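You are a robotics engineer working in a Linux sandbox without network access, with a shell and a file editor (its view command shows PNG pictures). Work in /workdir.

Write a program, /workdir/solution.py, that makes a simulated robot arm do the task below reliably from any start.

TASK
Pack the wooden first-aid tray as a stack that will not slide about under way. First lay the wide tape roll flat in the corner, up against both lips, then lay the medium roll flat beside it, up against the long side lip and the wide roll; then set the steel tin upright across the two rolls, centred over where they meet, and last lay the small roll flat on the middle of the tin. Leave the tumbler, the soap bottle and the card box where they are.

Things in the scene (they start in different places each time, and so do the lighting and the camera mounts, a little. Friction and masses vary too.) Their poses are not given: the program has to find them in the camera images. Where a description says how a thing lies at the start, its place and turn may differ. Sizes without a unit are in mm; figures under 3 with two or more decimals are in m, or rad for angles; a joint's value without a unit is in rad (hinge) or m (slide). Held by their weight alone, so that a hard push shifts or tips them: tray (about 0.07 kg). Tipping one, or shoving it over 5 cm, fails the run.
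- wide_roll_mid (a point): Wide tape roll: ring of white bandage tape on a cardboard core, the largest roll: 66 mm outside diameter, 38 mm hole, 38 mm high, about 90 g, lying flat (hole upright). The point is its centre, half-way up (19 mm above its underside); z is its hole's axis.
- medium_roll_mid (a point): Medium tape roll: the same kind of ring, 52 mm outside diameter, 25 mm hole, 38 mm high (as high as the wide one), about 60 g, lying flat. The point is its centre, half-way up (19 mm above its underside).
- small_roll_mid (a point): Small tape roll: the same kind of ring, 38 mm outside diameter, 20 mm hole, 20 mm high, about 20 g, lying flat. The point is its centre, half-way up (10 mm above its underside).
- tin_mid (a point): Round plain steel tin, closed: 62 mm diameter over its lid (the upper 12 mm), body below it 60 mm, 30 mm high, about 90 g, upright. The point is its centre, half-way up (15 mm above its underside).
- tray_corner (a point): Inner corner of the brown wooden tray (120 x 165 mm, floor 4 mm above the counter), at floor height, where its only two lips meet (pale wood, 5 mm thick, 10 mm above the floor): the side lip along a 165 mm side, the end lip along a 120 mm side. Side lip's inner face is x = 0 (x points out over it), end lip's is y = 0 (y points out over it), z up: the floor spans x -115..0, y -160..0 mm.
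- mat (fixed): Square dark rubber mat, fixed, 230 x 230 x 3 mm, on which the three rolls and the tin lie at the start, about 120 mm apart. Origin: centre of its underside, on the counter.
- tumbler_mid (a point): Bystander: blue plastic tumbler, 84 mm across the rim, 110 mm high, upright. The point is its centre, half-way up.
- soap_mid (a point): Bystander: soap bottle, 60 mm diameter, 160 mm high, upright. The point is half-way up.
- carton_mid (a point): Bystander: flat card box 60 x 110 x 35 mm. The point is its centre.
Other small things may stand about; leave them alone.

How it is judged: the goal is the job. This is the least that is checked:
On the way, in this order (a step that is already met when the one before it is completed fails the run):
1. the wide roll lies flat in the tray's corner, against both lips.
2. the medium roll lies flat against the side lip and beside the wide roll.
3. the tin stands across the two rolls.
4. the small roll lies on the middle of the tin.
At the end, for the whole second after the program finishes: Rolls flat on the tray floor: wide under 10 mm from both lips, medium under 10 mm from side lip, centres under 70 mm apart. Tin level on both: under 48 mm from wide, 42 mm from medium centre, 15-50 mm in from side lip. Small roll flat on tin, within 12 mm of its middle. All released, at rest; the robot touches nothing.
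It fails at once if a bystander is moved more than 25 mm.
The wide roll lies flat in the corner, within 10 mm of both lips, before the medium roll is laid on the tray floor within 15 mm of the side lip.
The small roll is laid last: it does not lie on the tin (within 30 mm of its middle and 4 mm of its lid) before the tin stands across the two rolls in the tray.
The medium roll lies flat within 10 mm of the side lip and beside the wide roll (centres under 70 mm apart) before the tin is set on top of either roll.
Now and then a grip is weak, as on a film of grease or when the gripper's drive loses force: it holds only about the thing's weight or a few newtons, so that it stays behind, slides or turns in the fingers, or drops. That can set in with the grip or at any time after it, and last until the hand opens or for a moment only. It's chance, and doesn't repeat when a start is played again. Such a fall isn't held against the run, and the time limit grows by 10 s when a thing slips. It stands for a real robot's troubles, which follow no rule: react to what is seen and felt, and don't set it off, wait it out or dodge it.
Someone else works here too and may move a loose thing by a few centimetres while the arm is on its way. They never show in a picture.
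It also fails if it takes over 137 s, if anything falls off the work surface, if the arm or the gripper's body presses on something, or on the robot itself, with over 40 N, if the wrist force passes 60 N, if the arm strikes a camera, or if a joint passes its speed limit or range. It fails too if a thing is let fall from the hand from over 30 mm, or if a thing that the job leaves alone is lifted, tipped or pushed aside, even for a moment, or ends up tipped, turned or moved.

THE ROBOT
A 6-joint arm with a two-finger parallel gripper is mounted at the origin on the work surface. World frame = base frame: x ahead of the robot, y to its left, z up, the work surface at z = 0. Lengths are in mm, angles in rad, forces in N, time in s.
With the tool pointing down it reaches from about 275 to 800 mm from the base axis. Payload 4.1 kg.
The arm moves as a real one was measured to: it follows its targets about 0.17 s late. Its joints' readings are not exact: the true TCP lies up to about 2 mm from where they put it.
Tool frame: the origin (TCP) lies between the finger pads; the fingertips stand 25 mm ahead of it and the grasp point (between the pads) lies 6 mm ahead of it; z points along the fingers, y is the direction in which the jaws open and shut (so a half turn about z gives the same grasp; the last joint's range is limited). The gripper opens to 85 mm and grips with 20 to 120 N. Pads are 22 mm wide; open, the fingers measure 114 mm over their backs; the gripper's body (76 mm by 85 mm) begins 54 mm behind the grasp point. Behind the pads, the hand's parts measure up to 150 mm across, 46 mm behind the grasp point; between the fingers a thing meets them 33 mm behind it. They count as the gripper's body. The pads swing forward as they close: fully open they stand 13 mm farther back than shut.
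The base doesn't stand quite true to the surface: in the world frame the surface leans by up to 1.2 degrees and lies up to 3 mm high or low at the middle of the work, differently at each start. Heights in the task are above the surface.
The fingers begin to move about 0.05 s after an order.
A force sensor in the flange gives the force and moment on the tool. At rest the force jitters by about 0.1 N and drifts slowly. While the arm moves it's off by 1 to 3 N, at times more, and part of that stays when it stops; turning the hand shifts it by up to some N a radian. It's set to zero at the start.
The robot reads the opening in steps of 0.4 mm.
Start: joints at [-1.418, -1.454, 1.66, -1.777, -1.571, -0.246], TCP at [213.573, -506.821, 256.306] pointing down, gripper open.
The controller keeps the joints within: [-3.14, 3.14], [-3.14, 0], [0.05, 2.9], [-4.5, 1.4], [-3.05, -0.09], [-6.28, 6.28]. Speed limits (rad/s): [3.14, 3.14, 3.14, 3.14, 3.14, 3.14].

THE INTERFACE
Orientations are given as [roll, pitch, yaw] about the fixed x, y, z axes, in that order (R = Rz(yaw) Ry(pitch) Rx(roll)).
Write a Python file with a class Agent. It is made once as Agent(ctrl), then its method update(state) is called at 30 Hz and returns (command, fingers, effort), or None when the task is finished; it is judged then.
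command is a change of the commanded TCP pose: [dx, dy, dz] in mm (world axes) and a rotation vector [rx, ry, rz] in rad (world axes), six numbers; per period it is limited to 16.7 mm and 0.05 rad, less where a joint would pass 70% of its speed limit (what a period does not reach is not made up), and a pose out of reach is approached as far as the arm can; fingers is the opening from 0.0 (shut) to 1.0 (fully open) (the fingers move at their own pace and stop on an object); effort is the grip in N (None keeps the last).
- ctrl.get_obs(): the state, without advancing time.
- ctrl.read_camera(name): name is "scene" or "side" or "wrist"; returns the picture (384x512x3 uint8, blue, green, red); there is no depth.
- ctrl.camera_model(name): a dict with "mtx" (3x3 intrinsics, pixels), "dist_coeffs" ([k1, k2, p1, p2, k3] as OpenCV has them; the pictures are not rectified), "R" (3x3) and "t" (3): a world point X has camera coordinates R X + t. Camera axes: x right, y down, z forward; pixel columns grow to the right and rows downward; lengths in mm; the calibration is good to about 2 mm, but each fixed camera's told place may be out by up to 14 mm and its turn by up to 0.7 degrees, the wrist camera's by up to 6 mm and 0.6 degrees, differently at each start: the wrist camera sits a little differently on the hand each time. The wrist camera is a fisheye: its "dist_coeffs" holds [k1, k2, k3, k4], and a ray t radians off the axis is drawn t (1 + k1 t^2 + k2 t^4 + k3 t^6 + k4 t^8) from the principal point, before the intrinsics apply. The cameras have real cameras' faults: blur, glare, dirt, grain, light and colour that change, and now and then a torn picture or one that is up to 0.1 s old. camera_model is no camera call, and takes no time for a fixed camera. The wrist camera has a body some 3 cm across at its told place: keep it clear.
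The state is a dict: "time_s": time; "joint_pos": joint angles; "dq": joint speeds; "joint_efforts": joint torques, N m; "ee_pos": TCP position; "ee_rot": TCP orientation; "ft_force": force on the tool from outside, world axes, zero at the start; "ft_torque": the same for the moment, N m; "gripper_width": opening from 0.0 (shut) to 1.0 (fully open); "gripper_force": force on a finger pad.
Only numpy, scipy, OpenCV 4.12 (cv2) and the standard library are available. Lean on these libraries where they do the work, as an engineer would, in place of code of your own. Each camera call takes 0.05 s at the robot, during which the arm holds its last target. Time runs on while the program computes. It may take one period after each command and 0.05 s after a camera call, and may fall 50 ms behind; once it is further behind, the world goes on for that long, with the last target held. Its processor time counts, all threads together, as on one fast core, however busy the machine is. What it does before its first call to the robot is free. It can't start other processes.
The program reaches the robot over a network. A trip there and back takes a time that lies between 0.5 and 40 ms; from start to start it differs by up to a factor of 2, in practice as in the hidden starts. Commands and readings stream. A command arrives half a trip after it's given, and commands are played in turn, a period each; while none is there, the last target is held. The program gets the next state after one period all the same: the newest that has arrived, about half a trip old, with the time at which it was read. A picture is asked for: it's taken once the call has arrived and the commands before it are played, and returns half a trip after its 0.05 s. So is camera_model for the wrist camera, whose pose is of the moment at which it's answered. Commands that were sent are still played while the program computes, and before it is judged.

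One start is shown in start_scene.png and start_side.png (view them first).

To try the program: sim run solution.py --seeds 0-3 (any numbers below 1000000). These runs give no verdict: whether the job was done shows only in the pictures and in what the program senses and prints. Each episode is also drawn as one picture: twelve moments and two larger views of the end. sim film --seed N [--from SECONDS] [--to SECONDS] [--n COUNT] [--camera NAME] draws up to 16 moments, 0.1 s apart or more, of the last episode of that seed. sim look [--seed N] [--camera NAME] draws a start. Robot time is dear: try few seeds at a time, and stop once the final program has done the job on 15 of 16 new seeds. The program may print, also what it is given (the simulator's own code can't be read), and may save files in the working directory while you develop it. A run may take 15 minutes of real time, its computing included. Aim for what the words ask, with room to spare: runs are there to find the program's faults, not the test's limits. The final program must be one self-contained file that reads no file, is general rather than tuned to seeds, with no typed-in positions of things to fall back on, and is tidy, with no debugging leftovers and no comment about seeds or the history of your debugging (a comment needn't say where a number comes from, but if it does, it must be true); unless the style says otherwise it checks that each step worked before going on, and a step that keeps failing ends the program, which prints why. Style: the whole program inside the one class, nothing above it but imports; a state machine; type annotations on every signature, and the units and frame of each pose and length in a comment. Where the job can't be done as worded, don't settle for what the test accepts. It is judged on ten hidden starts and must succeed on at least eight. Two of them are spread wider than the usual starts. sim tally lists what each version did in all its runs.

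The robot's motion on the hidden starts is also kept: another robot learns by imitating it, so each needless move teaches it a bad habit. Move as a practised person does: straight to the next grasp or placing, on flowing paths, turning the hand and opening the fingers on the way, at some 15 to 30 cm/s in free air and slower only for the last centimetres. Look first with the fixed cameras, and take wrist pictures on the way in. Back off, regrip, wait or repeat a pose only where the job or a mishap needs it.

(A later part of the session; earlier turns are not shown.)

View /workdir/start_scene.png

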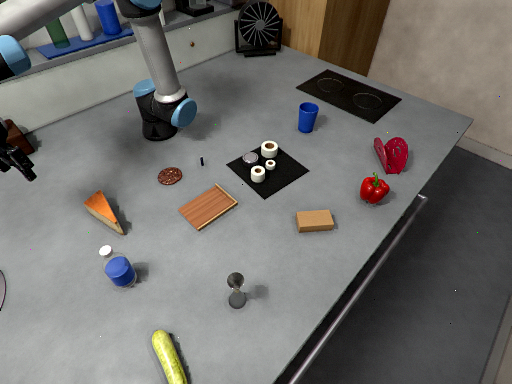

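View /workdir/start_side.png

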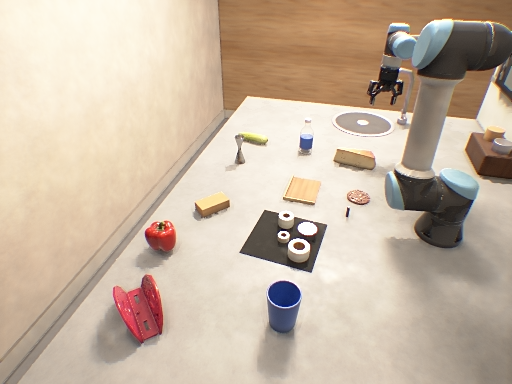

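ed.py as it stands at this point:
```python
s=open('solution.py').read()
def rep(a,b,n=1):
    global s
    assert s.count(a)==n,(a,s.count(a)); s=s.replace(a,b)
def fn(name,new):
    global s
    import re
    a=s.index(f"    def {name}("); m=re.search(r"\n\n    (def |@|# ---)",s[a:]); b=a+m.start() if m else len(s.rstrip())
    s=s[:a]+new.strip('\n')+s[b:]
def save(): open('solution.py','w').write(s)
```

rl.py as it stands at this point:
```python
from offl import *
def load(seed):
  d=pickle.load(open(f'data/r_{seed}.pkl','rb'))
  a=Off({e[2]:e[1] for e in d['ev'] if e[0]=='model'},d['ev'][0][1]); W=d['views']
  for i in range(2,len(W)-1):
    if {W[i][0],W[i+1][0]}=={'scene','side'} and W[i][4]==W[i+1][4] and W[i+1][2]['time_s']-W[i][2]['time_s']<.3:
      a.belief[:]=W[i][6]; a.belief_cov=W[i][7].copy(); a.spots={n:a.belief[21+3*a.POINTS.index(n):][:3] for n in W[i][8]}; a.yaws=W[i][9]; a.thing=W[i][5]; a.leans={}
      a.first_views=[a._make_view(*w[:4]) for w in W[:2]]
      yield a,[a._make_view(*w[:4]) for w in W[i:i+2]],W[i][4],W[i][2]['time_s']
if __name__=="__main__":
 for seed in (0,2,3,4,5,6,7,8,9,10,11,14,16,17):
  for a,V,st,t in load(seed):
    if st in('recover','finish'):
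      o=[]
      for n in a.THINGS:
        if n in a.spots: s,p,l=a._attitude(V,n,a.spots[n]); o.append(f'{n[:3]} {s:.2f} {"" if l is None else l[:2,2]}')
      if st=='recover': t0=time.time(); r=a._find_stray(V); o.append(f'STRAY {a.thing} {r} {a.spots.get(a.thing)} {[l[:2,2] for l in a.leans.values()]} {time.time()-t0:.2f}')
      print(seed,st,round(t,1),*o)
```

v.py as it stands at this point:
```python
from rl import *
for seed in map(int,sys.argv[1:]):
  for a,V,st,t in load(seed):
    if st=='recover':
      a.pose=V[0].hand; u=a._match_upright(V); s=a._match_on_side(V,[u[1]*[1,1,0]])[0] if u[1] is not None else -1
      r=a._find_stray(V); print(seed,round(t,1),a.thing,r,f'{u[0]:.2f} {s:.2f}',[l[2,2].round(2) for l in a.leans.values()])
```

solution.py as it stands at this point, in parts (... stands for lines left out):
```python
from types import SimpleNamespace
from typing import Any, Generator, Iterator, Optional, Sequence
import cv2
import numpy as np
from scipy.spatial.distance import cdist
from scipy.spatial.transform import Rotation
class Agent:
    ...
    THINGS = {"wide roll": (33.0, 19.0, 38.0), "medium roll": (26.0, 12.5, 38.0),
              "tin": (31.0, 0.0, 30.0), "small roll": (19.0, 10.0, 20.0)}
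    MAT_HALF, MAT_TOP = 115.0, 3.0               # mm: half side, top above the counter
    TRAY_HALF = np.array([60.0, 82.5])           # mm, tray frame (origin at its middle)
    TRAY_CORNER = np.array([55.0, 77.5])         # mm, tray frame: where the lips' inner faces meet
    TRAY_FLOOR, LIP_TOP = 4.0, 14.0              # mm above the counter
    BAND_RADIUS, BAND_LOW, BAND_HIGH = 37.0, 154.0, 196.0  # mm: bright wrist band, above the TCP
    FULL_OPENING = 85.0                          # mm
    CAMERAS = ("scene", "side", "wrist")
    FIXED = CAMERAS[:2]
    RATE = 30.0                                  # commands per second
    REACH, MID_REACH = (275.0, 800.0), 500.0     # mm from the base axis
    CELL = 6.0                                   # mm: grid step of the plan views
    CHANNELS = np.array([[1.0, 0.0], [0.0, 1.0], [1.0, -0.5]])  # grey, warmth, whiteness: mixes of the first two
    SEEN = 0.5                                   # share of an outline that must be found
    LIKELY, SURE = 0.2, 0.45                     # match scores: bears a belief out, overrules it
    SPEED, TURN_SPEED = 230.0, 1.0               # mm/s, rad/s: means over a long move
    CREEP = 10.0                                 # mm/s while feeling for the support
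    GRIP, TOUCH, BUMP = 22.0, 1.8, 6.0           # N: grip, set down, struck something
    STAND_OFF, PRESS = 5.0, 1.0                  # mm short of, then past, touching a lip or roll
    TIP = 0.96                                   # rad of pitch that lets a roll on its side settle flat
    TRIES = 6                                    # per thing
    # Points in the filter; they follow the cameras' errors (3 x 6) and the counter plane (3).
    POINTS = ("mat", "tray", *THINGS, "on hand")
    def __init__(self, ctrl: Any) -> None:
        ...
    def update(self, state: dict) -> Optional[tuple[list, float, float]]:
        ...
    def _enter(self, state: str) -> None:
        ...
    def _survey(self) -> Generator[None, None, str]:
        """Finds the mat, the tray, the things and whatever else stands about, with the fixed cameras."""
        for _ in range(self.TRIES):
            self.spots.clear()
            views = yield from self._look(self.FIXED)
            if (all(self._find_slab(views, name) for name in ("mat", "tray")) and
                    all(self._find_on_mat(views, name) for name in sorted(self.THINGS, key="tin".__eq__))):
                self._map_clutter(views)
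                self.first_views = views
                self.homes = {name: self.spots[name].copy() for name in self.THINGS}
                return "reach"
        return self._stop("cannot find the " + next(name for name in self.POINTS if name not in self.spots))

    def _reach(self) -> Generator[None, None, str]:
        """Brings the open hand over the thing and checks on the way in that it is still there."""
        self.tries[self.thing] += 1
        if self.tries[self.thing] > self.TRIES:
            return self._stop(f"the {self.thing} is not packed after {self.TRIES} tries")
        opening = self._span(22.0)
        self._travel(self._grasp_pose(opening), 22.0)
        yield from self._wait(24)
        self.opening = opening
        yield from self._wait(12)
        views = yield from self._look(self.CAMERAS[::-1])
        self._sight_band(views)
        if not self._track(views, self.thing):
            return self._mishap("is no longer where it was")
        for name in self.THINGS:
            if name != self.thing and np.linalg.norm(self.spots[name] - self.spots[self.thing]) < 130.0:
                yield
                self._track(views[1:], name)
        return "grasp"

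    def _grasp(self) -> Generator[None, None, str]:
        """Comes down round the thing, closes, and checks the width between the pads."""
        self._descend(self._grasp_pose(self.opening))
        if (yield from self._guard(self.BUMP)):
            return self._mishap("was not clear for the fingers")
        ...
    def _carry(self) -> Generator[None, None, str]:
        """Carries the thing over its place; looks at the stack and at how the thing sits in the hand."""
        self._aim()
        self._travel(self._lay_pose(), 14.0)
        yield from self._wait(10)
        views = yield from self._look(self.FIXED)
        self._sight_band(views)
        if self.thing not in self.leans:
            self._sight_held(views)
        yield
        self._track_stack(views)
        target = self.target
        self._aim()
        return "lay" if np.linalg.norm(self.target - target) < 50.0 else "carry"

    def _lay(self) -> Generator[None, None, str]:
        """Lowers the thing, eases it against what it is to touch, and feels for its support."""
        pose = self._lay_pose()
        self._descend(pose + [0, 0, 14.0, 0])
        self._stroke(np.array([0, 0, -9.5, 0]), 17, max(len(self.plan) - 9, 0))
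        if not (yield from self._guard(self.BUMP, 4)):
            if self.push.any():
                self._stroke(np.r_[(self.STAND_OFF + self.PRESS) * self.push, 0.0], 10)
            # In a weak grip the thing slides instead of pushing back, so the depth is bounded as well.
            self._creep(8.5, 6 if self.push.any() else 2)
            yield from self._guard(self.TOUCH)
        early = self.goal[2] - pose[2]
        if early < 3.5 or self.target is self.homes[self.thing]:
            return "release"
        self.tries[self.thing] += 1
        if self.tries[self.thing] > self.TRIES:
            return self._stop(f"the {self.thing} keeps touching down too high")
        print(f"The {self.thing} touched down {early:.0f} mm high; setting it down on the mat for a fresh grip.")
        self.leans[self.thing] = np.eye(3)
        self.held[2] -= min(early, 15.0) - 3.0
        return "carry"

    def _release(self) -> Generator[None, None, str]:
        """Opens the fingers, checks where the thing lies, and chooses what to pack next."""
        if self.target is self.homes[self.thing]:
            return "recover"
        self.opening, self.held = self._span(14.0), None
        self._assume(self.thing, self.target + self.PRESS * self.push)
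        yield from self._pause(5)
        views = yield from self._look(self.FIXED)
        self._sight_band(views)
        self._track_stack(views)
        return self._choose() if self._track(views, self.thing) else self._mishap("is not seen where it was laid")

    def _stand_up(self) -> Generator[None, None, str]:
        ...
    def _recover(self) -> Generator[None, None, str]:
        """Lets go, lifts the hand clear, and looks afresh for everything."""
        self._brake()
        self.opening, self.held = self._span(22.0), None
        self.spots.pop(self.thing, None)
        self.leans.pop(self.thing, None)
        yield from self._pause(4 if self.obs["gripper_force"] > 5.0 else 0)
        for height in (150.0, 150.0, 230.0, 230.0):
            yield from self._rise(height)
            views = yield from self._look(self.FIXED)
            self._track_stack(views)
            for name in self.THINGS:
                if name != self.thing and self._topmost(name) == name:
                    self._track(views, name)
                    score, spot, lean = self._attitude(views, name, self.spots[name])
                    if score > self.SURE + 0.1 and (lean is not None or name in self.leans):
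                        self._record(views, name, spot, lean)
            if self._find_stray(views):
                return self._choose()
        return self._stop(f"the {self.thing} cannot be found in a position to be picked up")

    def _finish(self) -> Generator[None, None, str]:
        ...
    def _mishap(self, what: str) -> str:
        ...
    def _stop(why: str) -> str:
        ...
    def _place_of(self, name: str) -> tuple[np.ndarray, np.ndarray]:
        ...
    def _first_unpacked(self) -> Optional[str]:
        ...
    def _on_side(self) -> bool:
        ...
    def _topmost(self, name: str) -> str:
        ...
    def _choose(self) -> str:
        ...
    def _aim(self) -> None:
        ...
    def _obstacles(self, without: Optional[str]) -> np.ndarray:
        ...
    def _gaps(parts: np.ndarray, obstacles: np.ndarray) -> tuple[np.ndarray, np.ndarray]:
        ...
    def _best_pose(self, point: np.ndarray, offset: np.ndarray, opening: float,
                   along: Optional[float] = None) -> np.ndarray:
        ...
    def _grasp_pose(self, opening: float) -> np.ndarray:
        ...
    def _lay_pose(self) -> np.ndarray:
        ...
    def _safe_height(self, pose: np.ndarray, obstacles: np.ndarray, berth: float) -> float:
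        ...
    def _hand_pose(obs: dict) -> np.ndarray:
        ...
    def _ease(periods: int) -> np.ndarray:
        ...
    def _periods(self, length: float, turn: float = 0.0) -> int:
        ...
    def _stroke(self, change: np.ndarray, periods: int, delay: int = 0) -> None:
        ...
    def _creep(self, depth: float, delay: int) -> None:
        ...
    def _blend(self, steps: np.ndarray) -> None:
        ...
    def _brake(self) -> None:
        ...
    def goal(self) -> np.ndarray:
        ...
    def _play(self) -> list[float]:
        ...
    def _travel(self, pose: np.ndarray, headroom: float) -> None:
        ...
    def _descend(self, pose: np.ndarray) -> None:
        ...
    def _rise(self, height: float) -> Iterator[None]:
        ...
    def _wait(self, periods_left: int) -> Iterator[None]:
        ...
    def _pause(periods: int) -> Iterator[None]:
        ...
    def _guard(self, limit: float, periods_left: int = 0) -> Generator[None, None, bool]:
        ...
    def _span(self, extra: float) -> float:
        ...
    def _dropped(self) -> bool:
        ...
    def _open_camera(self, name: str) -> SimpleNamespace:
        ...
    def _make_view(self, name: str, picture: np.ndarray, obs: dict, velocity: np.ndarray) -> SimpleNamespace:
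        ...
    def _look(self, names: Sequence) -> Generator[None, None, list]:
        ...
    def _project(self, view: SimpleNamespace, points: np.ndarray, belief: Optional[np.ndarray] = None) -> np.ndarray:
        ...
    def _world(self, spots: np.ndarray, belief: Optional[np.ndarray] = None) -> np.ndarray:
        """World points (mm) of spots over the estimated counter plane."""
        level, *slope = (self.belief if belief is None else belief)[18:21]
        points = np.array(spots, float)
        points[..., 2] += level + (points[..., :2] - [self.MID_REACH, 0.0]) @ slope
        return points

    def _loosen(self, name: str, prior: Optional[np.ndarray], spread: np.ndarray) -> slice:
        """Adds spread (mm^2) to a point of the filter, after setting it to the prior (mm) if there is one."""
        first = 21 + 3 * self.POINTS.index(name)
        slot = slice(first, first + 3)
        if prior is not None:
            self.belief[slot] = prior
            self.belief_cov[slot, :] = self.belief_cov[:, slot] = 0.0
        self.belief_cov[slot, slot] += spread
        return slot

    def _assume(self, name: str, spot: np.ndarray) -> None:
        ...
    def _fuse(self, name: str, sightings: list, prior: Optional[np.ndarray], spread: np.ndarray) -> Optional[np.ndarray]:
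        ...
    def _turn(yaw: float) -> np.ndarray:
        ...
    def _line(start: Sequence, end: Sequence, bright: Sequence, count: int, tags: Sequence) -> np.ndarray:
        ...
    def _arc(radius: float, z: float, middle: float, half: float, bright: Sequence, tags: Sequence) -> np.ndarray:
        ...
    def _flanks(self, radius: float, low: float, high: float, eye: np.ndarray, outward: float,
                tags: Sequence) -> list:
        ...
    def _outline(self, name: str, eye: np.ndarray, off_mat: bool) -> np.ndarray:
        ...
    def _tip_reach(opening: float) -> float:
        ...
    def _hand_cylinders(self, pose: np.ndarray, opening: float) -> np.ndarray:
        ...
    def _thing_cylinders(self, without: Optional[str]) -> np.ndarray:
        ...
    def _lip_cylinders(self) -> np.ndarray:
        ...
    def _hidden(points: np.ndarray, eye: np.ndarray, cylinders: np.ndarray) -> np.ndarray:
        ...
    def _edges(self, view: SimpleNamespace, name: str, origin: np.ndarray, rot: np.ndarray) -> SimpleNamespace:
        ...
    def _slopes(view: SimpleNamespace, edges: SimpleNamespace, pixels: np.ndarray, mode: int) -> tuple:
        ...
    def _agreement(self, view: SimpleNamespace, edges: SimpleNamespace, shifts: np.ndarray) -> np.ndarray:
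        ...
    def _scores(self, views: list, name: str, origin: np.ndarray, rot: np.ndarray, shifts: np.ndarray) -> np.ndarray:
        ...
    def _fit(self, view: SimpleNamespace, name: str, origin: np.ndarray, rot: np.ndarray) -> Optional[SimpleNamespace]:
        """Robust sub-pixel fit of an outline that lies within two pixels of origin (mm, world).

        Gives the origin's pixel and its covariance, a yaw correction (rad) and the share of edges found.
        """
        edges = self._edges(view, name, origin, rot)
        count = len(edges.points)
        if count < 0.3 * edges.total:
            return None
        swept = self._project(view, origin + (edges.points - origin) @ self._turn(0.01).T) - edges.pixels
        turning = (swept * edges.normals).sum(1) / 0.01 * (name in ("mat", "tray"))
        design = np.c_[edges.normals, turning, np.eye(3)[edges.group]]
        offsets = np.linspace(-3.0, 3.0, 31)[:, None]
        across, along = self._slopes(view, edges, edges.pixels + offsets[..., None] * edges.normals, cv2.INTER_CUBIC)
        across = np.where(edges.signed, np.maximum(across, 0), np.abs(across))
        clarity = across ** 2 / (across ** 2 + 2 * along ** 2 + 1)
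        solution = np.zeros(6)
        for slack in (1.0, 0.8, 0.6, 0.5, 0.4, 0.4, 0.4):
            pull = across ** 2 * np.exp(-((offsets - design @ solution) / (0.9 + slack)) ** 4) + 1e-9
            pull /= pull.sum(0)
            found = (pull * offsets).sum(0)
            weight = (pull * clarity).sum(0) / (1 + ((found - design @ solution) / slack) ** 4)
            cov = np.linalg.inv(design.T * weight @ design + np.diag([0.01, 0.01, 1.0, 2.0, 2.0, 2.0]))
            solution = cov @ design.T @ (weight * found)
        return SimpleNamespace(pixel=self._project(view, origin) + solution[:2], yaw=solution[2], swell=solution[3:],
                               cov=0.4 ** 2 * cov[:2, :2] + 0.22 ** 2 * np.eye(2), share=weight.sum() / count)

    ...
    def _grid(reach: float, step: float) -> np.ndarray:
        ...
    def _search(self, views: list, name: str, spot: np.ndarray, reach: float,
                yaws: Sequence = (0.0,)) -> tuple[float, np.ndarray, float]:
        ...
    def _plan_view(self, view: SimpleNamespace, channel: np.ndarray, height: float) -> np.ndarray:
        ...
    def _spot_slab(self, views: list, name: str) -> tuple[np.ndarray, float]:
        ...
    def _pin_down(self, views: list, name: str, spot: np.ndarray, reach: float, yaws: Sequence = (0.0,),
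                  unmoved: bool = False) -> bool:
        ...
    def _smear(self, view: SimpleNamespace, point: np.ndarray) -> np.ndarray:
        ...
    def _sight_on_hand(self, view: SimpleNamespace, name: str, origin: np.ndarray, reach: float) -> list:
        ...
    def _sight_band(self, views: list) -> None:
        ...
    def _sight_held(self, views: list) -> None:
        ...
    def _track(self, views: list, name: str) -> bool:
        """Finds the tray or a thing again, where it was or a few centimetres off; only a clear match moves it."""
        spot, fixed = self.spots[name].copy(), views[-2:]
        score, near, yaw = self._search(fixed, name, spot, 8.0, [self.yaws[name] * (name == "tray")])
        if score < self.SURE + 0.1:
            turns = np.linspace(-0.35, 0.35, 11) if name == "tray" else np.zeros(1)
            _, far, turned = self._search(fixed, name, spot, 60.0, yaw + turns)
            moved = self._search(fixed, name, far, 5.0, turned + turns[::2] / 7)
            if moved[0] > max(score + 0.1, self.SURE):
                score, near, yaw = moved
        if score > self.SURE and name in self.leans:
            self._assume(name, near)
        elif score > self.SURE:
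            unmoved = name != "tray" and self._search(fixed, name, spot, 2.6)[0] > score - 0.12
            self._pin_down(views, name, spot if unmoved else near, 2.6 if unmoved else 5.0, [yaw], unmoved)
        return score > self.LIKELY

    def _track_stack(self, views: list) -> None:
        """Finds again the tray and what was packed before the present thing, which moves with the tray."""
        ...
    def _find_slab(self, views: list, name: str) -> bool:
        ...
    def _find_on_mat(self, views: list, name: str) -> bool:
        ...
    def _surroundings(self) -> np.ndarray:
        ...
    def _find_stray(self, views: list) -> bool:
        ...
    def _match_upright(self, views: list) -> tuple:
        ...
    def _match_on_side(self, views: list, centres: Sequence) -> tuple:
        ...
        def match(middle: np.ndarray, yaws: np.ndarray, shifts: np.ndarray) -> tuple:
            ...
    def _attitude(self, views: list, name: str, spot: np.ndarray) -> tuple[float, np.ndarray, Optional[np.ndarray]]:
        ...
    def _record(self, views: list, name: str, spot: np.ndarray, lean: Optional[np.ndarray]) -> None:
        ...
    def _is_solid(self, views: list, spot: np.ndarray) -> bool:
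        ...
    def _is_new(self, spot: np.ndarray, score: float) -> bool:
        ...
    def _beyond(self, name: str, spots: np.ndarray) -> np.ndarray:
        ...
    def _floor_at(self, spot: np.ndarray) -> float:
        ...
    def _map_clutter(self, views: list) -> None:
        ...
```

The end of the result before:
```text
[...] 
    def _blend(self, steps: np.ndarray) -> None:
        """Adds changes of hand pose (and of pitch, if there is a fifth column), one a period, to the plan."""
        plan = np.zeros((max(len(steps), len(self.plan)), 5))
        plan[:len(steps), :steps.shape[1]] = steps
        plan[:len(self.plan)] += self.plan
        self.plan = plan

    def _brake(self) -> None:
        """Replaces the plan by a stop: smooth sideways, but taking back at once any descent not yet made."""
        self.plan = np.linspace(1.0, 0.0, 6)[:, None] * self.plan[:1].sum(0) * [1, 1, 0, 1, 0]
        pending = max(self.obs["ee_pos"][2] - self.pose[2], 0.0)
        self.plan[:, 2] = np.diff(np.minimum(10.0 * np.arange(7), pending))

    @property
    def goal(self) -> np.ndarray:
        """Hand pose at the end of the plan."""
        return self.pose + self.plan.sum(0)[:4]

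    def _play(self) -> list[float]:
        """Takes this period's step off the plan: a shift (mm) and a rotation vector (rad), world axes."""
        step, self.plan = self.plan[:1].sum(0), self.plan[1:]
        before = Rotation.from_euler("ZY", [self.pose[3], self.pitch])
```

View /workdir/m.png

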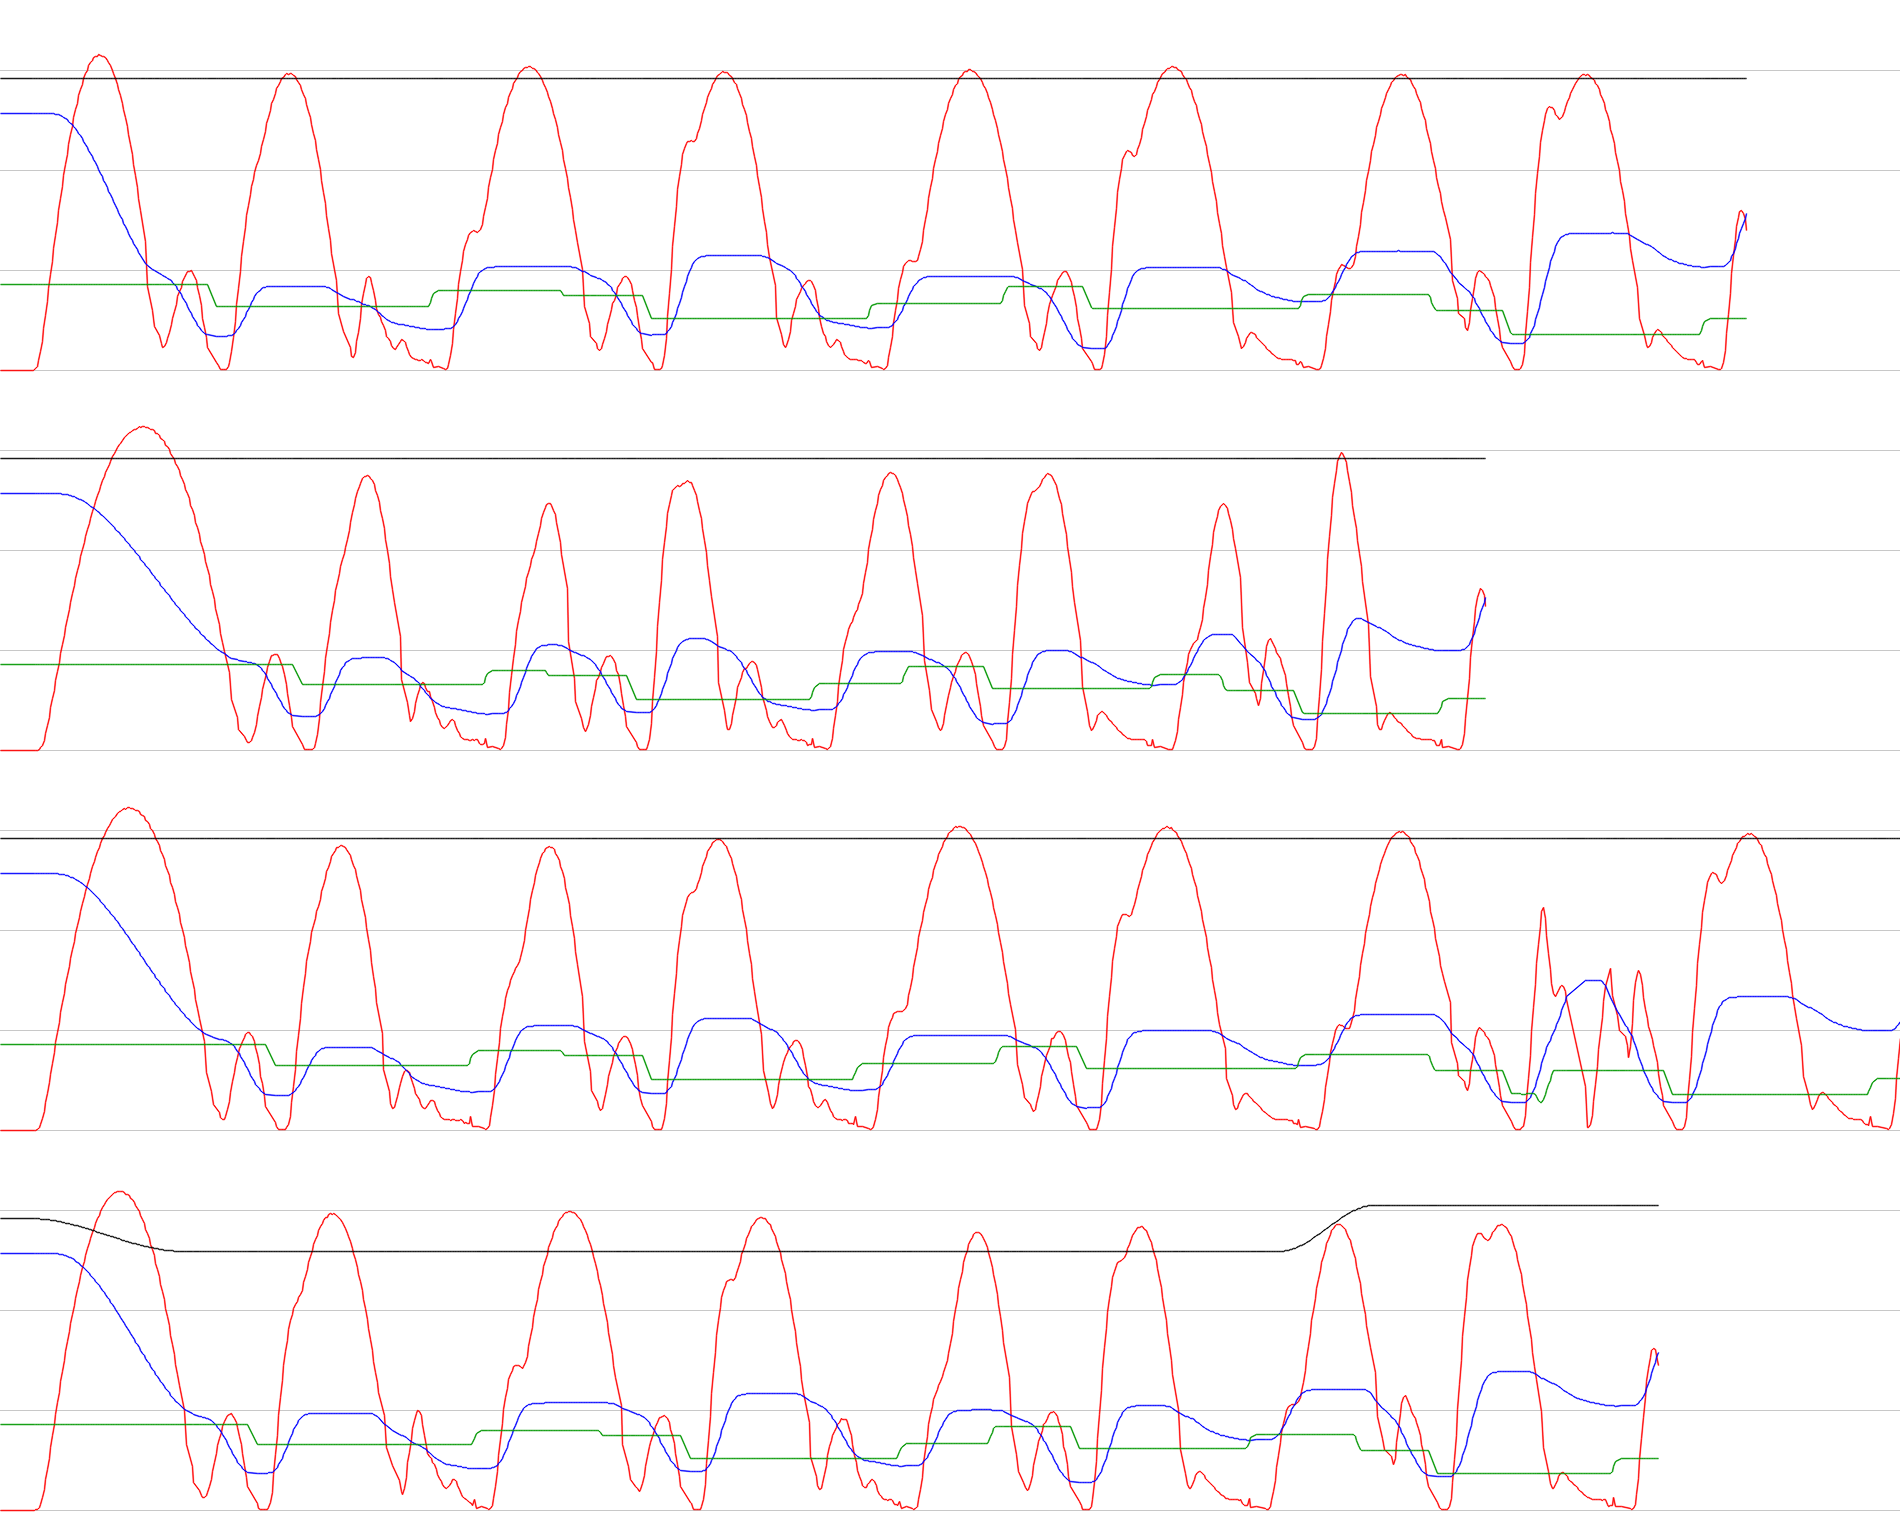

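```bash
cd /workdir; python3 - <<'E'
from ed import *
rep("230.0, 1.0 ","215.0, 1.0 ")
rep("""            if (all(self._find_slab(views, name) for name in ("mat", "tray")) and
                    all(self._find_on_mat(views, name) for name in sorted(self.THINGS, key="tin".__eq__))):""","""            if (all(self._find_slab(views, name) for name in ("mat", "tray")) and
                    all(self._find_on_mat(views, name) for name in plainest_first)):""")
rep("""        for _ in range(self.TRIES):
            self.spots.clear()""","""        plainest_first = sorted(self.THINGS, key=lambda name: -self.THINGS[name][1])
        for _ in range(self.TRIES):
            self.spots.clear()""")
rep("""        views = yield from self._look(self.CAMERAS[::-1])
        self._sight_band(views)
        if not self._track(views, self.thing):
            return""","""        for _ in range(3):
            views = yield from self._look(self.CAMERAS[::-1])
            self._sight_band(views)
            seen = self._track(views, self.thing)
            if seen and self._doubt(self.thing) < 3.0:
                break
        if not seen:
            return""")
rep("    def _loosen(",'''    def _slot(self, name: str) -> slice:
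        """Where a point is in the belief."""
        first = 21 + 3 * self.POINTS.index(name)
        return slice(first, first + 3)

    def _doubt(self, name: str) -> float:
        """Standard deviation (mm) of a point in its least certain direction."""
        slot = self._slot(name)
        return float(np.sqrt(np.linalg.eigvalsh(self.belief_cov[slot, slot])[-1]))

    def _loosen(''')
rep("""one.\"\"\"
        first = 21 + 3 * self.POINTS.index(name)
        slot = slice(first, first + 3)
""","""one.\"\"\"
        slot = self._slot(name)
""")
rep("""        yield
        self._track_stack(views)
        target = self.target
        self._aim()
        return "lay" if np.linalg.norm(self.target - target) < 50.0 else "carry\"""","""        yield
        seen, target = self._track_stack(views) or self._find_slab(views, "tray"), self.target
        self._aim()
        if seen and np.linalg.norm(self.target - target) < 60.0:
            return "lay"
        return "carry" if self._may_try() else self._stop(f"cannot make sure of the place for the {self.thing}")""")
rep("""        self.tries[self.thing] += 1
        if self.tries[self.thing] > self.TRIES:
""","        if not self._may_try():\n",2)
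rep("    def _mishap(self, what: str) -> str:\n",'''    def _may_try(self) -> bool:
        """Counts a try at the present thing; False once there were too many."""
        self.tries[self.thing] += 1
        return self.tries[self.thing] <= self.TRIES

    def _mishap(self, what: str) -> str:
''')
rep("""            self._creep(8.5, 6 if self.push.any() else 2)
            yield from self._guard(self.TOUCH)
""","""            self._creep(10.5, 6 if self.push.any() else 2)
            if not (yield from self._guard(self.TOUCH)):
                return self._mishap("was not felt to touch down")
""")
rep("early < 3.5","early < 4.0")
rep("self.leans[self.thing] = np.eye(3)\n","self.leans[self.thing] = np.eye(3)  # taken as askew, by an unknown angle\n")
rep("""            self.held = np.r_[0, 0, underside[2] - self.THINGS[self.thing][0] * np.hypot(*self.leans[self.thing][:2, 2])]""","""            dip = self.THINGS[self.thing][0] * np.hypot(*self.leans[self.thing][:2, 2])
            self.held = np.array([0.0, 0.0, underside[2] - dip])""")
fn("_first_unpacked",'''
    def _first_unpacked(self) -> Optional[str]:
        """The first thing, in packing order, that is not where it belongs."""
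        for name in self.THINGS:
            slack = 5.0 if name == self.thing else 7.5  # mm; what is already packed is seen less well
            if (name not in self.spots or name in self.leans or
                    np.linalg.norm(self.spots[name] - self._place_of(name)[0]) > slack):
                return name
        return None
''')
fn("_track",'''
    def _track(self, views: list, name: str) -> bool:
        """Finds a thing again, where it was or a few centimetres off; only a clear match moves it."""
        spot, fixed = self.spots[name].copy(), views[-2:]
        score, near, _ = self._search(fixed, name, spot, 8.0)
        if score < self.SURE + 0.1:
            far_score, far, _ = self._search(fixed, name, self._search(fixed, name, spot, 60.0)[1], 5.0)
            if far_score > max(score + 0.1, self.SURE) and (spot[2] < 20.0 or self._is_solid(fixed, name, far)):
                score, near = far_score, far
        if score > self.SURE and name in self.leans:
            self._assume(name, near)
        elif score > self.SURE and self._search(fixed, name, spot, 2.6)[0] > score - 0.12:
            self._pin_down(views, name, spot, 2.6, unmoved=True)
        elif score > self.SURE:
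            self._pin_down(views, name, near, 5.0)
        return score > self.LIKELY

    def _track_tray(self, views: list) -> bool:
        """Finds the tray again; it may have been shifted and turned a little."""
        spot = self.spots["tray"].copy()
        score, near, yaw = self._search(views, "tray", spot, 42.0, [self.yaws["tray"]])
        if score < self.SURE + 0.1:
            score, near, yaw = self._search(views, "tray", spot, 60.0, yaw + np.linspace(-0.35, 0.35, 11))
        score, near, yaw = self._search(views, "tray", near, 6.0, yaw + np.linspace(-0.06, 0.06, 5))
        return score > self.SURE - 0.05 and self._pin_down(views, "tray", near, 5.0, [yaw])
''')
rep("def _track_stack(self, views: list) -> None:","def _track_stack(self, views: list) -> bool:")
rep("before the present thing, which moves with the tray.","before the present thing; False if the tray is not seen.")
rep("""        self._track(views, "tray")
""","""        if not self._track_tray(views):
            return False
""")
rep("""        for name in packed if np.linalg.norm(now - was) > 4.0 else ():
            self._assume(name, now + turn @ (self.spots[name] - was))
        for name in packed:
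            self._track(views, name)""","""        for name in packed:
            if np.linalg.norm(now - was) > 4.0 and self._beyond("tray", self.spots[name] + now - was) < 0:
                self._assume(name, now + turn @ (self.spots[name] - was))
        for name in packed:
            self._track(views, name)
        return True""")
rep("self._is_solid(views, spot)","self._is_solid(views, name, spot)")
fn("_is_solid",'''
    def _is_solid(self, views: list, name: str, spot: np.ndarray) -> bool:
        """Whether the other things' edges are indeed gone where a thing at a spot (mm) would hide them."""
        (x, y, z), (radius, _, height) = self._world(spot), self.THINGS[name]
        body, behind = np.array([[x, y, radius - 6.0, z, z + height - 3.0]]), []
        for view in views:
            for other in self.THINGS.keys() & self.spots.keys() - {name}:
                edges = self._edges(view, other, self._world(self.spots[other]), self.leans.get(other, np.eye(3)))
                covered = self._hidden(edges.points, view.centre, body)
                behind.extend(self._agreement(view, edges, np.zeros((1, 3)))[0, covered])
        return len(behind) < 8 or np.mean(behind) < 0.5
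''')
rep(", swell=solution[3:],",",")
save()
E
sed -n '/def _play/,$p' solution.py | head -330; awk 'length>120{print FILENAME": "FNR" "length}' solution.py; python3 -m pyflakes solution.py; wc -l solution.py
cat > v.py <<'E'
from rl import *
for seed in (0,1,2,3,4,5,6,7,8,9,10,11,24,25,26,27):
  o=[];first=True
  for a,V,st,t in load(seed):
    if st=='reach' and first: a._sight_band(V); a._track(V,a.thing); o.append(f'doubt {a._doubt(a.thing):.1f}'); first=False
    if st in('carry','release','finish'):
      a._sight_band(V); b={k:v.copy() for k,v in a.spots.items()}; t0=time.time(); r=a._track_stack(V); o.append(f"{'' if r else 'FAIL'}{max(np.linalg.norm(a.spots[k]-b[k]) for k in b):.0f}/{(time.time()-t0)*1000:.0f}ms")
  print(seed,*o)
E
python3 v.py
```

```text
    def _play(self) -> list[float]:
        """Takes this period's step off the plan: a shift (mm) and a rotation vector (rad), world axes."""
        step, self.plan = self.plan[:1].sum(0), self.plan[1:]
        before = Rotation.from_euler("ZY", [self.pose[3], self.pitch])
        self.pose, self.pitch = self.pose + step[:4], self.pitch + step[4]
        return [*step[:3], *(Rotation.from_euler("ZY", [self.pose[3], self.pitch]) * before.inv()).as_rotvec()]

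    def _travel(self, pose: np.ndarray, headroom: float) -> None:
        """Plans one arc over all that is in the way, ending above a hand pose with headroom (mm) to spare."""
        start, obstacles = self.goal, self._obstacles(None)
        hover = max(self._safe_height(pose, obstacles, 15.0), pose[2]) + headroom
        across = (pose - start) * [1, 1, 0, 1]
        length = np.linalg.norm(across[:2])
        periods = self._periods(length, across[3])
        shares = self._ease(periods)
        obstacles, stations = np.vstack([obstacles, self.clutter]), np.linspace(0.0, 1.0, 25)
        floor = np.interp(shares, stations, [self._safe_height(start + s * across, obstacles, 15.0) + 8.0 for s in stations])
        cruise = max(floor.max() + 12.0, hover + min(0.15 * length, 20.0), start[2])
        moved = shares * (length + 50.0 * abs(across[3])) > 2.0
        legs = []
        # The way down is planned as a way up in reverse; a long way down takes most of the crossing.
        for level, need, least in ((start[2], floor, 0), (hover, floor[::-1], periods * min((cruise - hover) / 150, 1))):
            count = max(self._periods(cruise - level), int(least), 20)
            heights = np.r_[level + (cruise - level) * self._ease(count), np.full(periods + 1, cruise)]
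            legs.append((count, next(n for n in range(count + 1) if (heights[n:n + periods + 1] >= need)[moved].all())))
        (up, lead), (down, lag) = legs
        self._stroke(np.array([0, 0, cruise - start[2], 0]), up)
        self._stroke(across, periods, lead)
        self._stroke(np.array([0, 0, hover - cruise, 0]), down, max(lead + periods + max(lag, 9) - down, 0))

    def _descend(self, pose: np.ndarray) -> None:
        """Plans the way down to a hand pose; a sideways correction is made while still above things."""
        change = pose - self.goal
        sweep = np.linalg.norm(change[:2]) + 50.0 * abs(change[3])
        periods = self._periods(np.linalg.norm(change[:2]), change[3])
        self._stroke(change * [1, 1, 0, 1], periods)
        self._stroke(change * [0, 0, 1, 0], self._periods(2.0 * change[2]), periods - 6 if sweep > 7.0 else 0)

    def _rise(self, height: float) -> Iterator[None]:
        """Lifts the TCP straight up to at least a height (mm, world), and points the tool down."""
        rise = max(height - self.goal[2], 0.0)
        self._stroke(np.array([0, 0, rise, 0]), self._periods(rise))
        if abs(self.pitch) > 1e-6:
            self._stroke(np.array([0, 0, 0, 0, -self.pitch]), self._periods(0.0, self.pitch), 8)
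        yield from self._wait(0)

    def _wait(self, periods_left: int) -> Iterator[None]:
        while len(self.plan) > periods_left:
            yield

    @staticmethod
    def _pause(periods: int) -> Iterator[None]:
        for _ in range(periods):
            yield

    def _guard(self, limit: float, periods_left: int = 0) -> Generator[None, None, bool]:
        """Plays the plan; if the upward force jumps by limit (N), stops at that height and returns True."""
        forces = [self.obs["ft_force"][2]]
        while len(self.plan) > periods_left:
            yield
            if self.obs["ft_force"][2] - np.median(forces[-15:]) > limit:
                self._brake()
                return True
            forces.append(self.obs["ft_force"][2])
        return False

    def _span(self, extra: float) -> float:
        """The opening (mm) that is extra (mm) wider than the present thing."""
        return min(2 * self.THINGS[self.thing][0] + extra, self.FULL_OPENING)

    def _dropped(self) -> bool:
        """Whether the fingers have closed past the thing they should be holding."""
        width = self.obs["gripper_width"] * self.FULL_OPENING
        return self.held is not None and width < self._span(-6.0)

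    # ------------------------------------------------------------------ cameras

    def _open_camera(self, name: str) -> SimpleNamespace:
        """Told model of a camera, with maps that rectify its pictures to the pinhole K.

        R and centre (mm) are in the world frame, or in the tool frame for the wrist camera.
        """
        model = self.ctrl.camera_model(name)
        mtx, dist, rot, shift = (np.array(model[k], float) for k in ("mtx", "dist_coeffs", "R", "t"))
        centre, pinhole = -rot.T @ shift, mtx
        if name == "wrist":
            tool = Rotation.from_euler("xyz", self.obs["ee_rot"]).as_matrix()
            rot, centre = rot @ tool, tool.T @ (centre - self.obs["ee_pos"])
            pinhole = np.array([[100.0, 0.0, 63.5], [0.0, 100.0, 49.5], [0.0, 0.0, 1.0]])
            maps = cv2.fisheye.initUndistortRectifyMap(mtx, dist, np.eye(3), pinhole, (128, 100), cv2.CV_16SC2)
        else:
            maps = cv2.initUndistortRectifyMap(mtx, dist, None, pinhole, (512, 384), cv2.CV_16SC2)
        return SimpleNamespace(K=pinhole, R=rot, centre=centre, maps=maps)

    def _make_view(self, name: str, picture: np.ndarray, obs: dict, velocity: np.ndarray) -> SimpleNamespace:
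        """A rectified picture, its gradients, and the hand's state (velocity in mm/s) at its time."""
        camera = self.cameras[name]
        rot, centre = camera.R, camera.centre
        if name == "wrist":
            tool = Rotation.from_euler("xyz", obs["ee_rot"]).as_matrix()
            rot, centre = rot @ tool.T, obs["ee_pos"] + tool @ centre
            picture = cv2.blur(picture, (3, 3))
        colour = cv2.remap(picture, *camera.maps, cv2.INTER_CUBIC, borderMode=cv2.BORDER_REPLICATE)
        colour = cv2.GaussianBlur(colour.astype(np.float32), (3, 3), 0.55)
        rows, cols = colour.shape[:2]
        counter = np.median(colour[rows // 3::6, cols // 4:3 * cols // 4:6].reshape(-1, 3), axis=0)
        blue, green, red = (c / np.float32(max(m, 40.0)) for c, m in zip(cv2.split(colour), counter))
        grey = (blue + 2 * green + red) / 4
        warmth = cv2.GaussianBlur((red - blue) / (grey + 0.5), (3, 3), 0.6)
        # Each gradient lies half a pixel up and left of its pixel.
        step = np.array([[-0.5, 0.5], [-0.5, 0.5]], np.float32)
        gradient = cv2.merge([cv2.filter2D(c, -1, k) for c in (grey, warmth) for k in (step, step.T)])
        noise = np.median(np.abs(gradient[::7, ::7]).reshape(-1, 4), axis=0)[::2]
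        return SimpleNamespace(name=name, K=camera.K, R=rot, centre=centre, grey=grey, warmth=warmth,
                               gradient=gradient, faint=0.02 + 2.0 * noise, hand=self._hand_pose(obs),
                               opening=obs["gripper_width"] * self.FULL_OPENING, velocity=velocity)

    def _look(self, names: Sequence) -> Generator[None, None, list]:
        """Takes a view with each camera, moving on between the pictures."""
        views = []
        for name in names:
            if views:
                yield from self._pause(min(len(self.plan), 2))
            before, picture, after = self.obs, self.ctrl.read_camera(name), self.ctrl.get_obs()
            velocity = (after["ee_pos"] - before["ee_pos"]) / max(after["time_s"] - before["time_s"], 0.01)
            self.obs = after
            views.append(self._make_view(name, picture, {**after, "ee_pos": after["ee_pos"] - 0.05 * velocity}, velocity))
        return views

    def _project(self, view: SimpleNamespace, points: np.ndarray, belief: Optional[np.ndarray] = None) -> np.ndarray:
        """Pixels of world points (mm), with the camera's estimated mounting error taken out."""
        first = 6 * self.CAMERAS.index(view.name)
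        error = (self.belief if belief is None else belief)[first:first + 6]
        matrix = view.K @ cv2.Rodrigues(error[3:])[0] @ view.R
        matrix = np.c_[matrix, -matrix @ (view.centre + view.R.T @ error[:3])]
        return cv2.perspectiveTransform(points.reshape(-1, 1, 3), matrix).reshape(*points.shape[:-1], 2)

    def _world(self, spots: np.ndarray, belief: Optional[np.ndarray] = None) -> np.ndarray:
        """World points (mm) of spots over the estimated counter plane."""
        level, *slope = (self.belief if belief is None else belief)[18:21]
        points = np.array(spots, float)
        points[..., 2] += level + (points[..., :2] - [self.MID_REACH, 0.0]) @ slope
        return points

    def _slot(self, name: str) -> slice:
        """Where a point is in the belief."""
        first = 21 + 3 * self.POINTS.index(name)
        return slice(first, first + 3)

    def _doubt(self, name: str) -> float:
        """Standard deviation (mm) of a point in its least certain direction."""
        slot = self._slot(name)
        return float(np.sqrt(np.linalg.eigvalsh(self.belief_cov[slot, slot])[-1]))

    def _loosen(self, name: str, prior: Optional[np.ndarray], spread: np.ndarray) -> slice:
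        """Adds spread (mm^2) to a point of the filter, after setting it to the prior (mm) if there is one."""
        slot = self._slot(name)
        if prior is not None:
            self.belief[slot] = prior
            self.belief_cov[slot, :] = self.belief_cov[:, slot] = 0.0
        self.belief_cov[slot, slot] += spread
        return slot

    def _assume(self, name: str, spot: np.ndarray) -> None:
        """Records a thing at a spot (mm) without a picture."""
        self.spots[name] = self.belief[self._loosen(name, spot, np.diag([1.0, 1.0, 0.0]))]

    def _fuse(self, name: str, sightings: list, prior: Optional[np.ndarray], spread: np.ndarray) -> Optional[np.ndarray]:
        """Kalman update of the cameras, the counter and a point from (view, pixel, covariance) sightings.

        The prior (mm, with covariance spread) is a world point for "on hand", else a spot; without
        one the point's last estimate is loosened by spread. Returns the new estimate, or None and
        changes nothing if no sighting is plausible.
        """
        saved, used = (self.belief.copy(), self.belief_cov.copy()), False
        slot = self._loosen(name, prior, spread)
        for view, pixel, noise in sightings:
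            first = 6 * self.CAMERAS.index(view.name)
            nudges = np.eye(len(self.belief))[np.r_[first:first + 6, 18:21, slot]]
            pixels = np.array([self._project(view, b[slot] if name == "on hand" else self._world(b[slot], b), b)
                               for b in np.vstack([self.belief, self.belief + 1e-4 * nudges])])
            jac, miss = (pixels[1:] - pixels[0]).T @ nudges / 1e-4, pixel - pixels[0]
            weight = np.linalg.inv(jac @ self.belief_cov @ jac.T + noise)
            if miss @ weight @ miss < 25.0:
                gain, used = self.belief_cov @ jac.T @ weight, True
                self.belief += gain @ miss
                cov = self.belief_cov - gain @ jac @ self.belief_cov
                self.belief_cov = (cov + cov.T) / 2
        if not used:
            self.belief[:], self.belief_cov = saved
        return self.belief[slot] if used else None

    # ------------------------------------------------------------------ shapes

    @staticmethod
    def _turn(yaw: float) -> np.ndarray:
        """Rotation by yaw (rad) about z."""
        cos, sin = np.cos(yaw), np.sin(yaw)
        return np.array([[cos, -sin, 0.0], [sin, cos, 0.0], [0.0, 0.0, 1.0]])

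    @staticmethod
    def _line(start: Sequence, end: Sequence, bright: Sequence, count: int, tags: Sequence) -> np.ndarray:
        """Outline rows along a straight edge (mm, the shape's frame)."""
        points = np.linspace(start, end, count + 2)[1:-1]
        along = np.subtract(end, start) / np.linalg.norm(np.subtract(end, start))
        return np.c_[points, np.tile(np.r_[along, bright, tags], (count, 1))]

    @staticmethod
    def _arc(radius: float, z: float, middle: float, half: float, bright: Sequence, tags: Sequence) -> np.ndarray:
        """Outline rows on a level arc (mm, rad, the shape's frame); bright is (outward, upward)."""
        count = max(int(half * np.sqrt(radius) * 1.8), 1)
        angle = middle + half * ((2 * np.arange(count) + 1) / count - 1)
        cos, sin, one = np.cos(angle), np.sin(angle), np.ones(count)
        return np.c_[radius * cos, radius * sin, z * one, -sin, cos, 0 * one,
                     bright[0] * cos, bright[0] * sin, bright[1] * one, np.tile(tags, (count, 1))]

    def _flanks(self, radius: float, low: float, high: float, eye: np.ndarray, outward: float,
                tags: Sequence) -> list:
        """Outline rows on the two sides of an upright cylinder seen from eye (mm, the shape's frame)."""
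        facing, half = np.arctan2(eye[1], eye[0]), np.arccos(min(radius / np.hypot(*eye[:2]), 1.0))
        sides = [self._turn(facing + s * half)[:, 0] for s in (-1, 1)]
        return [self._line(radius * e + [0, 0, low], radius * e + [0, 0, high], outward * e,
                           int((high - low) / 6), tags) for e in sides]

    def _outline(self, name: str, eye: np.ndarray, off_mat: bool) -> np.ndarray:
        """The edges of a shape seen from eye (mm, the shape's frame).

        Each row: point (3), tangent (3), direction of the brighter side (3), and the tags:
        the row of CHANNELS it shows in, whether the brighter side is certain, and the group of edges
        that blur swells alike.
        """
        facing, rows = np.arctan2(eye[1], eye[0]), []
        if name in ("mat", "tray"):
            half = np.r_[self.TRAY_HALF, 0.0] if name == "tray" else self.MAT_HALF * np.array([1.0, 1.0, 0.0])
            for out in np.array([[1.0, 0, 0], [0, 1.0, 0], [-1.0, 0, 0], [0, -1.0, 0]]):
                along, lip = half * np.abs(out[[1, 0, 2]]), name == "tray" and out.sum() > 0
                top = self.LIP_TOP if lip else self.TRAY_FLOOR if name == "tray" else self.MAT_TOP
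                middle = half * out + [0, 0, 0.0 if (eye - half * out) @ out > 0 else top]
                rows.append(self._line(middle - along, middle + along, out, 24, (0, 1, 0)) if name == "mat" else
                            self._line(middle - along, middle + along, -out, 20, (1, 1, 0)))
                for side in (-1, 1) if lip else ():
                    middle = (half - 2.5 + 3.0 * side) * out + [0, 0, top]
                    rows.append(self._line(middle - along, middle + along, -side * out, 14, (0, 1, 1)))
        elif name == "band":
            radius, half = self.BAND_RADIUS, (self.BAND_HIGH - self.BAND_LOW) / 2
            rows = [self._arc(radius, half, facing, 1.3, (0, -1), (0, 1, 0)),
                    self._arc(radius, -half, facing, 1.3, (0, 1), (0, 1, 0)),
                    *self._flanks(radius, half, half + 36, eye, 1, (0, 1, 1)),
                    *self._flanks(radius, -half - 60, -half - 14, eye, 1, (0, 1, 2))]
        else:
            radius, hole, height = self.THINGS[name]
            if eye[2] < height / 2:  # a roll on its side shows whichever end is nearer
                rows = self._outline(name, eye * [1, 1, -1] + [0, 0, height], off_mat)
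                return rows * np.r_[[1, 1, -1] * 3, 1, 1, 1] + height * np.eye(12)[2]
            near, white = np.arccos(min(radius / np.hypot(*eye[:2]), 1.0)), hole > 0
            rows = [self._arc(radius, height, facing + np.pi, np.pi - near, (-1, 0), (2 * white, white, 0)),
                    *self._flanks(radius, 0.0, height, eye, -1, (2 * white, white, 1))]
            if white:
                rows += [self._arc(radius, 0.0, facing, near, (-1, 0), (2, 1, 0)),
                         self._arc(hole, height, facing, np.pi, (1, 0), (2, 1, 2))]
            else:
                rows += [self._arc(radius, height, facing, near, (-1, 0), (0, 0, 0))]
                if off_mat:  # on the mat the tin's foot is black on black
                    rows += [self._arc(radius - 1.0, 0.0, facing, near, (-1, 0), (0, 0, 0))]
        return np.vstack(rows)

    @staticmethod
    def _tip_reach(opening: float) -> float:
        """How far the fingertips stand ahead of the TCP (mm) at an opening (mm); the pads swing on links."""
        return float(np.sqrt(57.5 ** 2 - (opening / 2 - 5.5) ** 2)) - 32.2

    def _hand_cylinders(self, pose: np.ndarray, opening: float) -> np.ndarray:
        """The hand as upright cylinders [x, y, radius, bottom, top] (mm, world); the camera comes last."""
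        tip, pad = -self._tip_reach(opening), opening / 2
        finger = np.array([[-5.0, pad + 7, 7.0, tip, tip + 40], [5.0, pad + 7, 7.0, tip, tip + 40],
                           [0.0, pad + 12, 15.0, tip + 36, tip + 56], [0.0, 36 + pad / 2, 19.0, tip + 50, 75.0],
                           [0.0, 14 + pad / 2, 19.0, tip + 52, 75.0]])
        parts = np.vstack([finger, finger * [1, -1, 1, 1, 1], [0, 0, 40, 48, 330], [78, 0, 24, 95, 140]])
        parts[:, :2] = parts[:, :2] @ self._turn(pose[3])[:2, :2].T + pose[:2]
        parts[:, 3:] += pose[2]
        return parts

    def _thing_cylinders(self, without: Optional[str]) -> np.ndarray:
        """The known rolls and tin, but for one, as cylinders [x, y, radius, bottom, top] (mm, world)."""
        known = [(self._world(self.spots[n]), size) for n, size in self.THINGS.items()
                 if n != without and n in self.spots]
        return np.array([[*p[:2], size[0], p[2], p[2] + size[2]] for p, size in known]).reshape(-1, 5)

    def _lip_cylinders(self) -> np.ndarray:
        """The tray's lips as two rows of cylinders [x, y, radius, bottom, top] (mm, world)."""
        x, y = self.TRAY_HALF - 2.5
        lips = np.vstack([np.linspace([x, -y, 0], [x, y, 0], 21), np.linspace([-x, y, 0], [x, y, 0], 15)])
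        lips = self._world(self.spots["tray"] + lips @ self._turn(self.yaws["tray"]).T)
        return np.c_[lips[:, :2], np.full(len(lips), 3.0), lips[:, 2], lips[:, 2] + self.LIP_TOP]

    @staticmethod
    def _hidden(points: np.ndarray, eye: np.ndarray, cylinders: np.ndarray) -> np.ndarray:
        """Which points one of the upright cylinders hides from an eye above them (mm, world)."""
        drift = ((eye[:2] - points[:, :2]) / (eye[2] - points[:, 2:]))[:, None]
        to_axis = cylinders[:, :2] - points[:, None, :2]
        low, high = np.maximum(cylinders[:, 3] - points[:, 2:], 0.0), np.minimum(cylinders[:, 4], eye[2]) - points[:, 2:]
        rise = np.clip((to_axis * drift).sum(2) / ((drift ** 2).sum(2) + 1e-9), low, high)
        passes = np.linalg.norm(to_axis - rise[..., None] * drift, axis=2)
        return ((passes < cylinders[:, 2] + 2.0) & (high > low + 1.0)).any(1)

    # ------------------------------------------------------------------ edge matching

    def _edges(self, view: SimpleNamespace, name: str, origin: np.ndarray, rot: np.ndarray) -> SimpleNamespace:
        """The unhidden edge points (mm, world) of a shape at origin (mm, world), with picture normals."""
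        off_mat = name == "tin" and (origin[2] > 25.0 or self._beyond("mat", origin) > 0)
        rows = self._outline(name, rot.T @ (view.centre - origin), off_mat)
        points = origin + rows[:, :3] @ rot.T
        pixels, along, bright = self._project(
            view, np.stack([points, points + rows[:, 3:6] @ rot.T, points + rows[:, 6:9] @ rot.T]))
        normals = (along - pixels)[:, ::-1] * [1, -1]
        normals *= (np.sign((normals * (bright - pixels)).sum(1)) / (np.hypot(*normals.T) + 1e-9))[:, None]
        keep = ((pixels > 2) & (pixels < np.array(view.grey.shape[::-1]) - 3)).all(1)
        if name != "band":
            screens = [self._hand_cylinders(view.hand, view.opening)[:-1], self._thing_cylinders(name)]
            if name in self.THINGS:
                screens.append(self._lip_cylinders() - [0, 0, 1.0, 0, 1.0])
            if self.held is not None and name != self.thing:
                (x, y, z), (radius, _, height) = view.hand[:3] + [0, 0, self.held[2]], self.THINGS[self.thing]
                screens.append([x, y, radius, z, z + height])
            if view.name == "wrist":  # it looks past the hand's body
                screens[0] = screens[0][screens[0][:, 2] < 10.0]
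            keep &= ~self._hidden(points, view.centre, np.vstack(screens))
        channel, signed, group = rows[keep, 9:].astype(int).T
        return SimpleNamespace(points=points[keep], pixels=pixels[keep], normals=normals[keep], mix=self.CHANNELS[channel],
                               signed=signed > 0, group=group, total=len(rows))
solution.py: 448 125
solution.py: 453 121
solution.py: 558 122
solution.py: 599 121
solution.py: 732 121
solution.py: 760 123
solution.py: 1010 121
solution.py: 1071 121
1100 solution.py
0 doubt 1.8 1/193ms 2/27ms 1/45ms 2/41ms 1/64ms 0/55ms 1/82ms 0/67ms 1/83ms
1 doubt 1.7 0/29ms 0/39ms 1/34ms 0/50ms 0/53ms 0/68ms
2 doubt 1.8 19/28ms 5/25ms 0/38ms 2/39ms 1/43ms 1/43ms 1/71ms 0/65ms 0/60ms
3 doubt 1.9 25/177ms 3/24ms 0/48ms 2/34ms 0/76ms 0/49ms 1/78ms 0/66ms 0/61ms
4 doubt 1.8 1/28ms 2/23ms 1/40ms 2/39ms 1/50ms 0/61ms 1/70ms 0/67ms 0/67ms
5 doubt 1.7 1/27ms 5/24ms 1/38ms 1/35ms 0/50ms 1/48ms 0/61ms 0/57ms 0/56ms
6 doubt 1.8 1/26ms 2/25ms 1/37ms 2/38ms 0/57ms 1/45ms 2/63ms 0/85ms 0/69ms
7 doubt 1.8 0/32ms 3/28ms 0/42ms 2/38ms 0/67ms 1/60ms 1/73ms 1/72ms 1/76ms
8 doubt 1.7 16/29ms 3/26ms 1/41ms 3/37ms 0/42ms 3/37ms 1/66ms 1/51ms 1/68ms 0/68ms 1/69ms
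9 doubt 1.6 22/28ms 2/23ms 1/50ms 2/36ms 0/60ms 1/59ms 1/73ms 0/69ms 1/83ms
10 doubt 1.9 1/31ms 2/24ms 1/44ms 2/40ms 0/79ms 1/64ms 2/64ms 0/79ms 1/87ms
11 doubt 1.7 1/32ms 4/26ms 1/43ms 3/41ms 1/57ms 1/58ms 1/67ms 1/70ms 1/75ms
24 doubt 1.7 35/28ms 2/24ms 1/40ms 2/40ms 0/71ms 0/46ms 1/74ms 1/72ms 1/67ms
25 doubt 1.8 0/30ms 4/24ms 1/40ms 2/41ms 1/75ms 1/48ms 1/78ms 1/52ms 1/73ms
26 doubt 1.8 1/29ms 5/26ms 0/40ms 3/37ms 0/53ms 1/44ms 1/65ms 1/71ms 0/65ms
27 doubt 1.7 32/181ms 3/26ms 1/38ms 2/36ms 0/186ms 0/44ms 1/57ms 1/68ms 1/58ms
```

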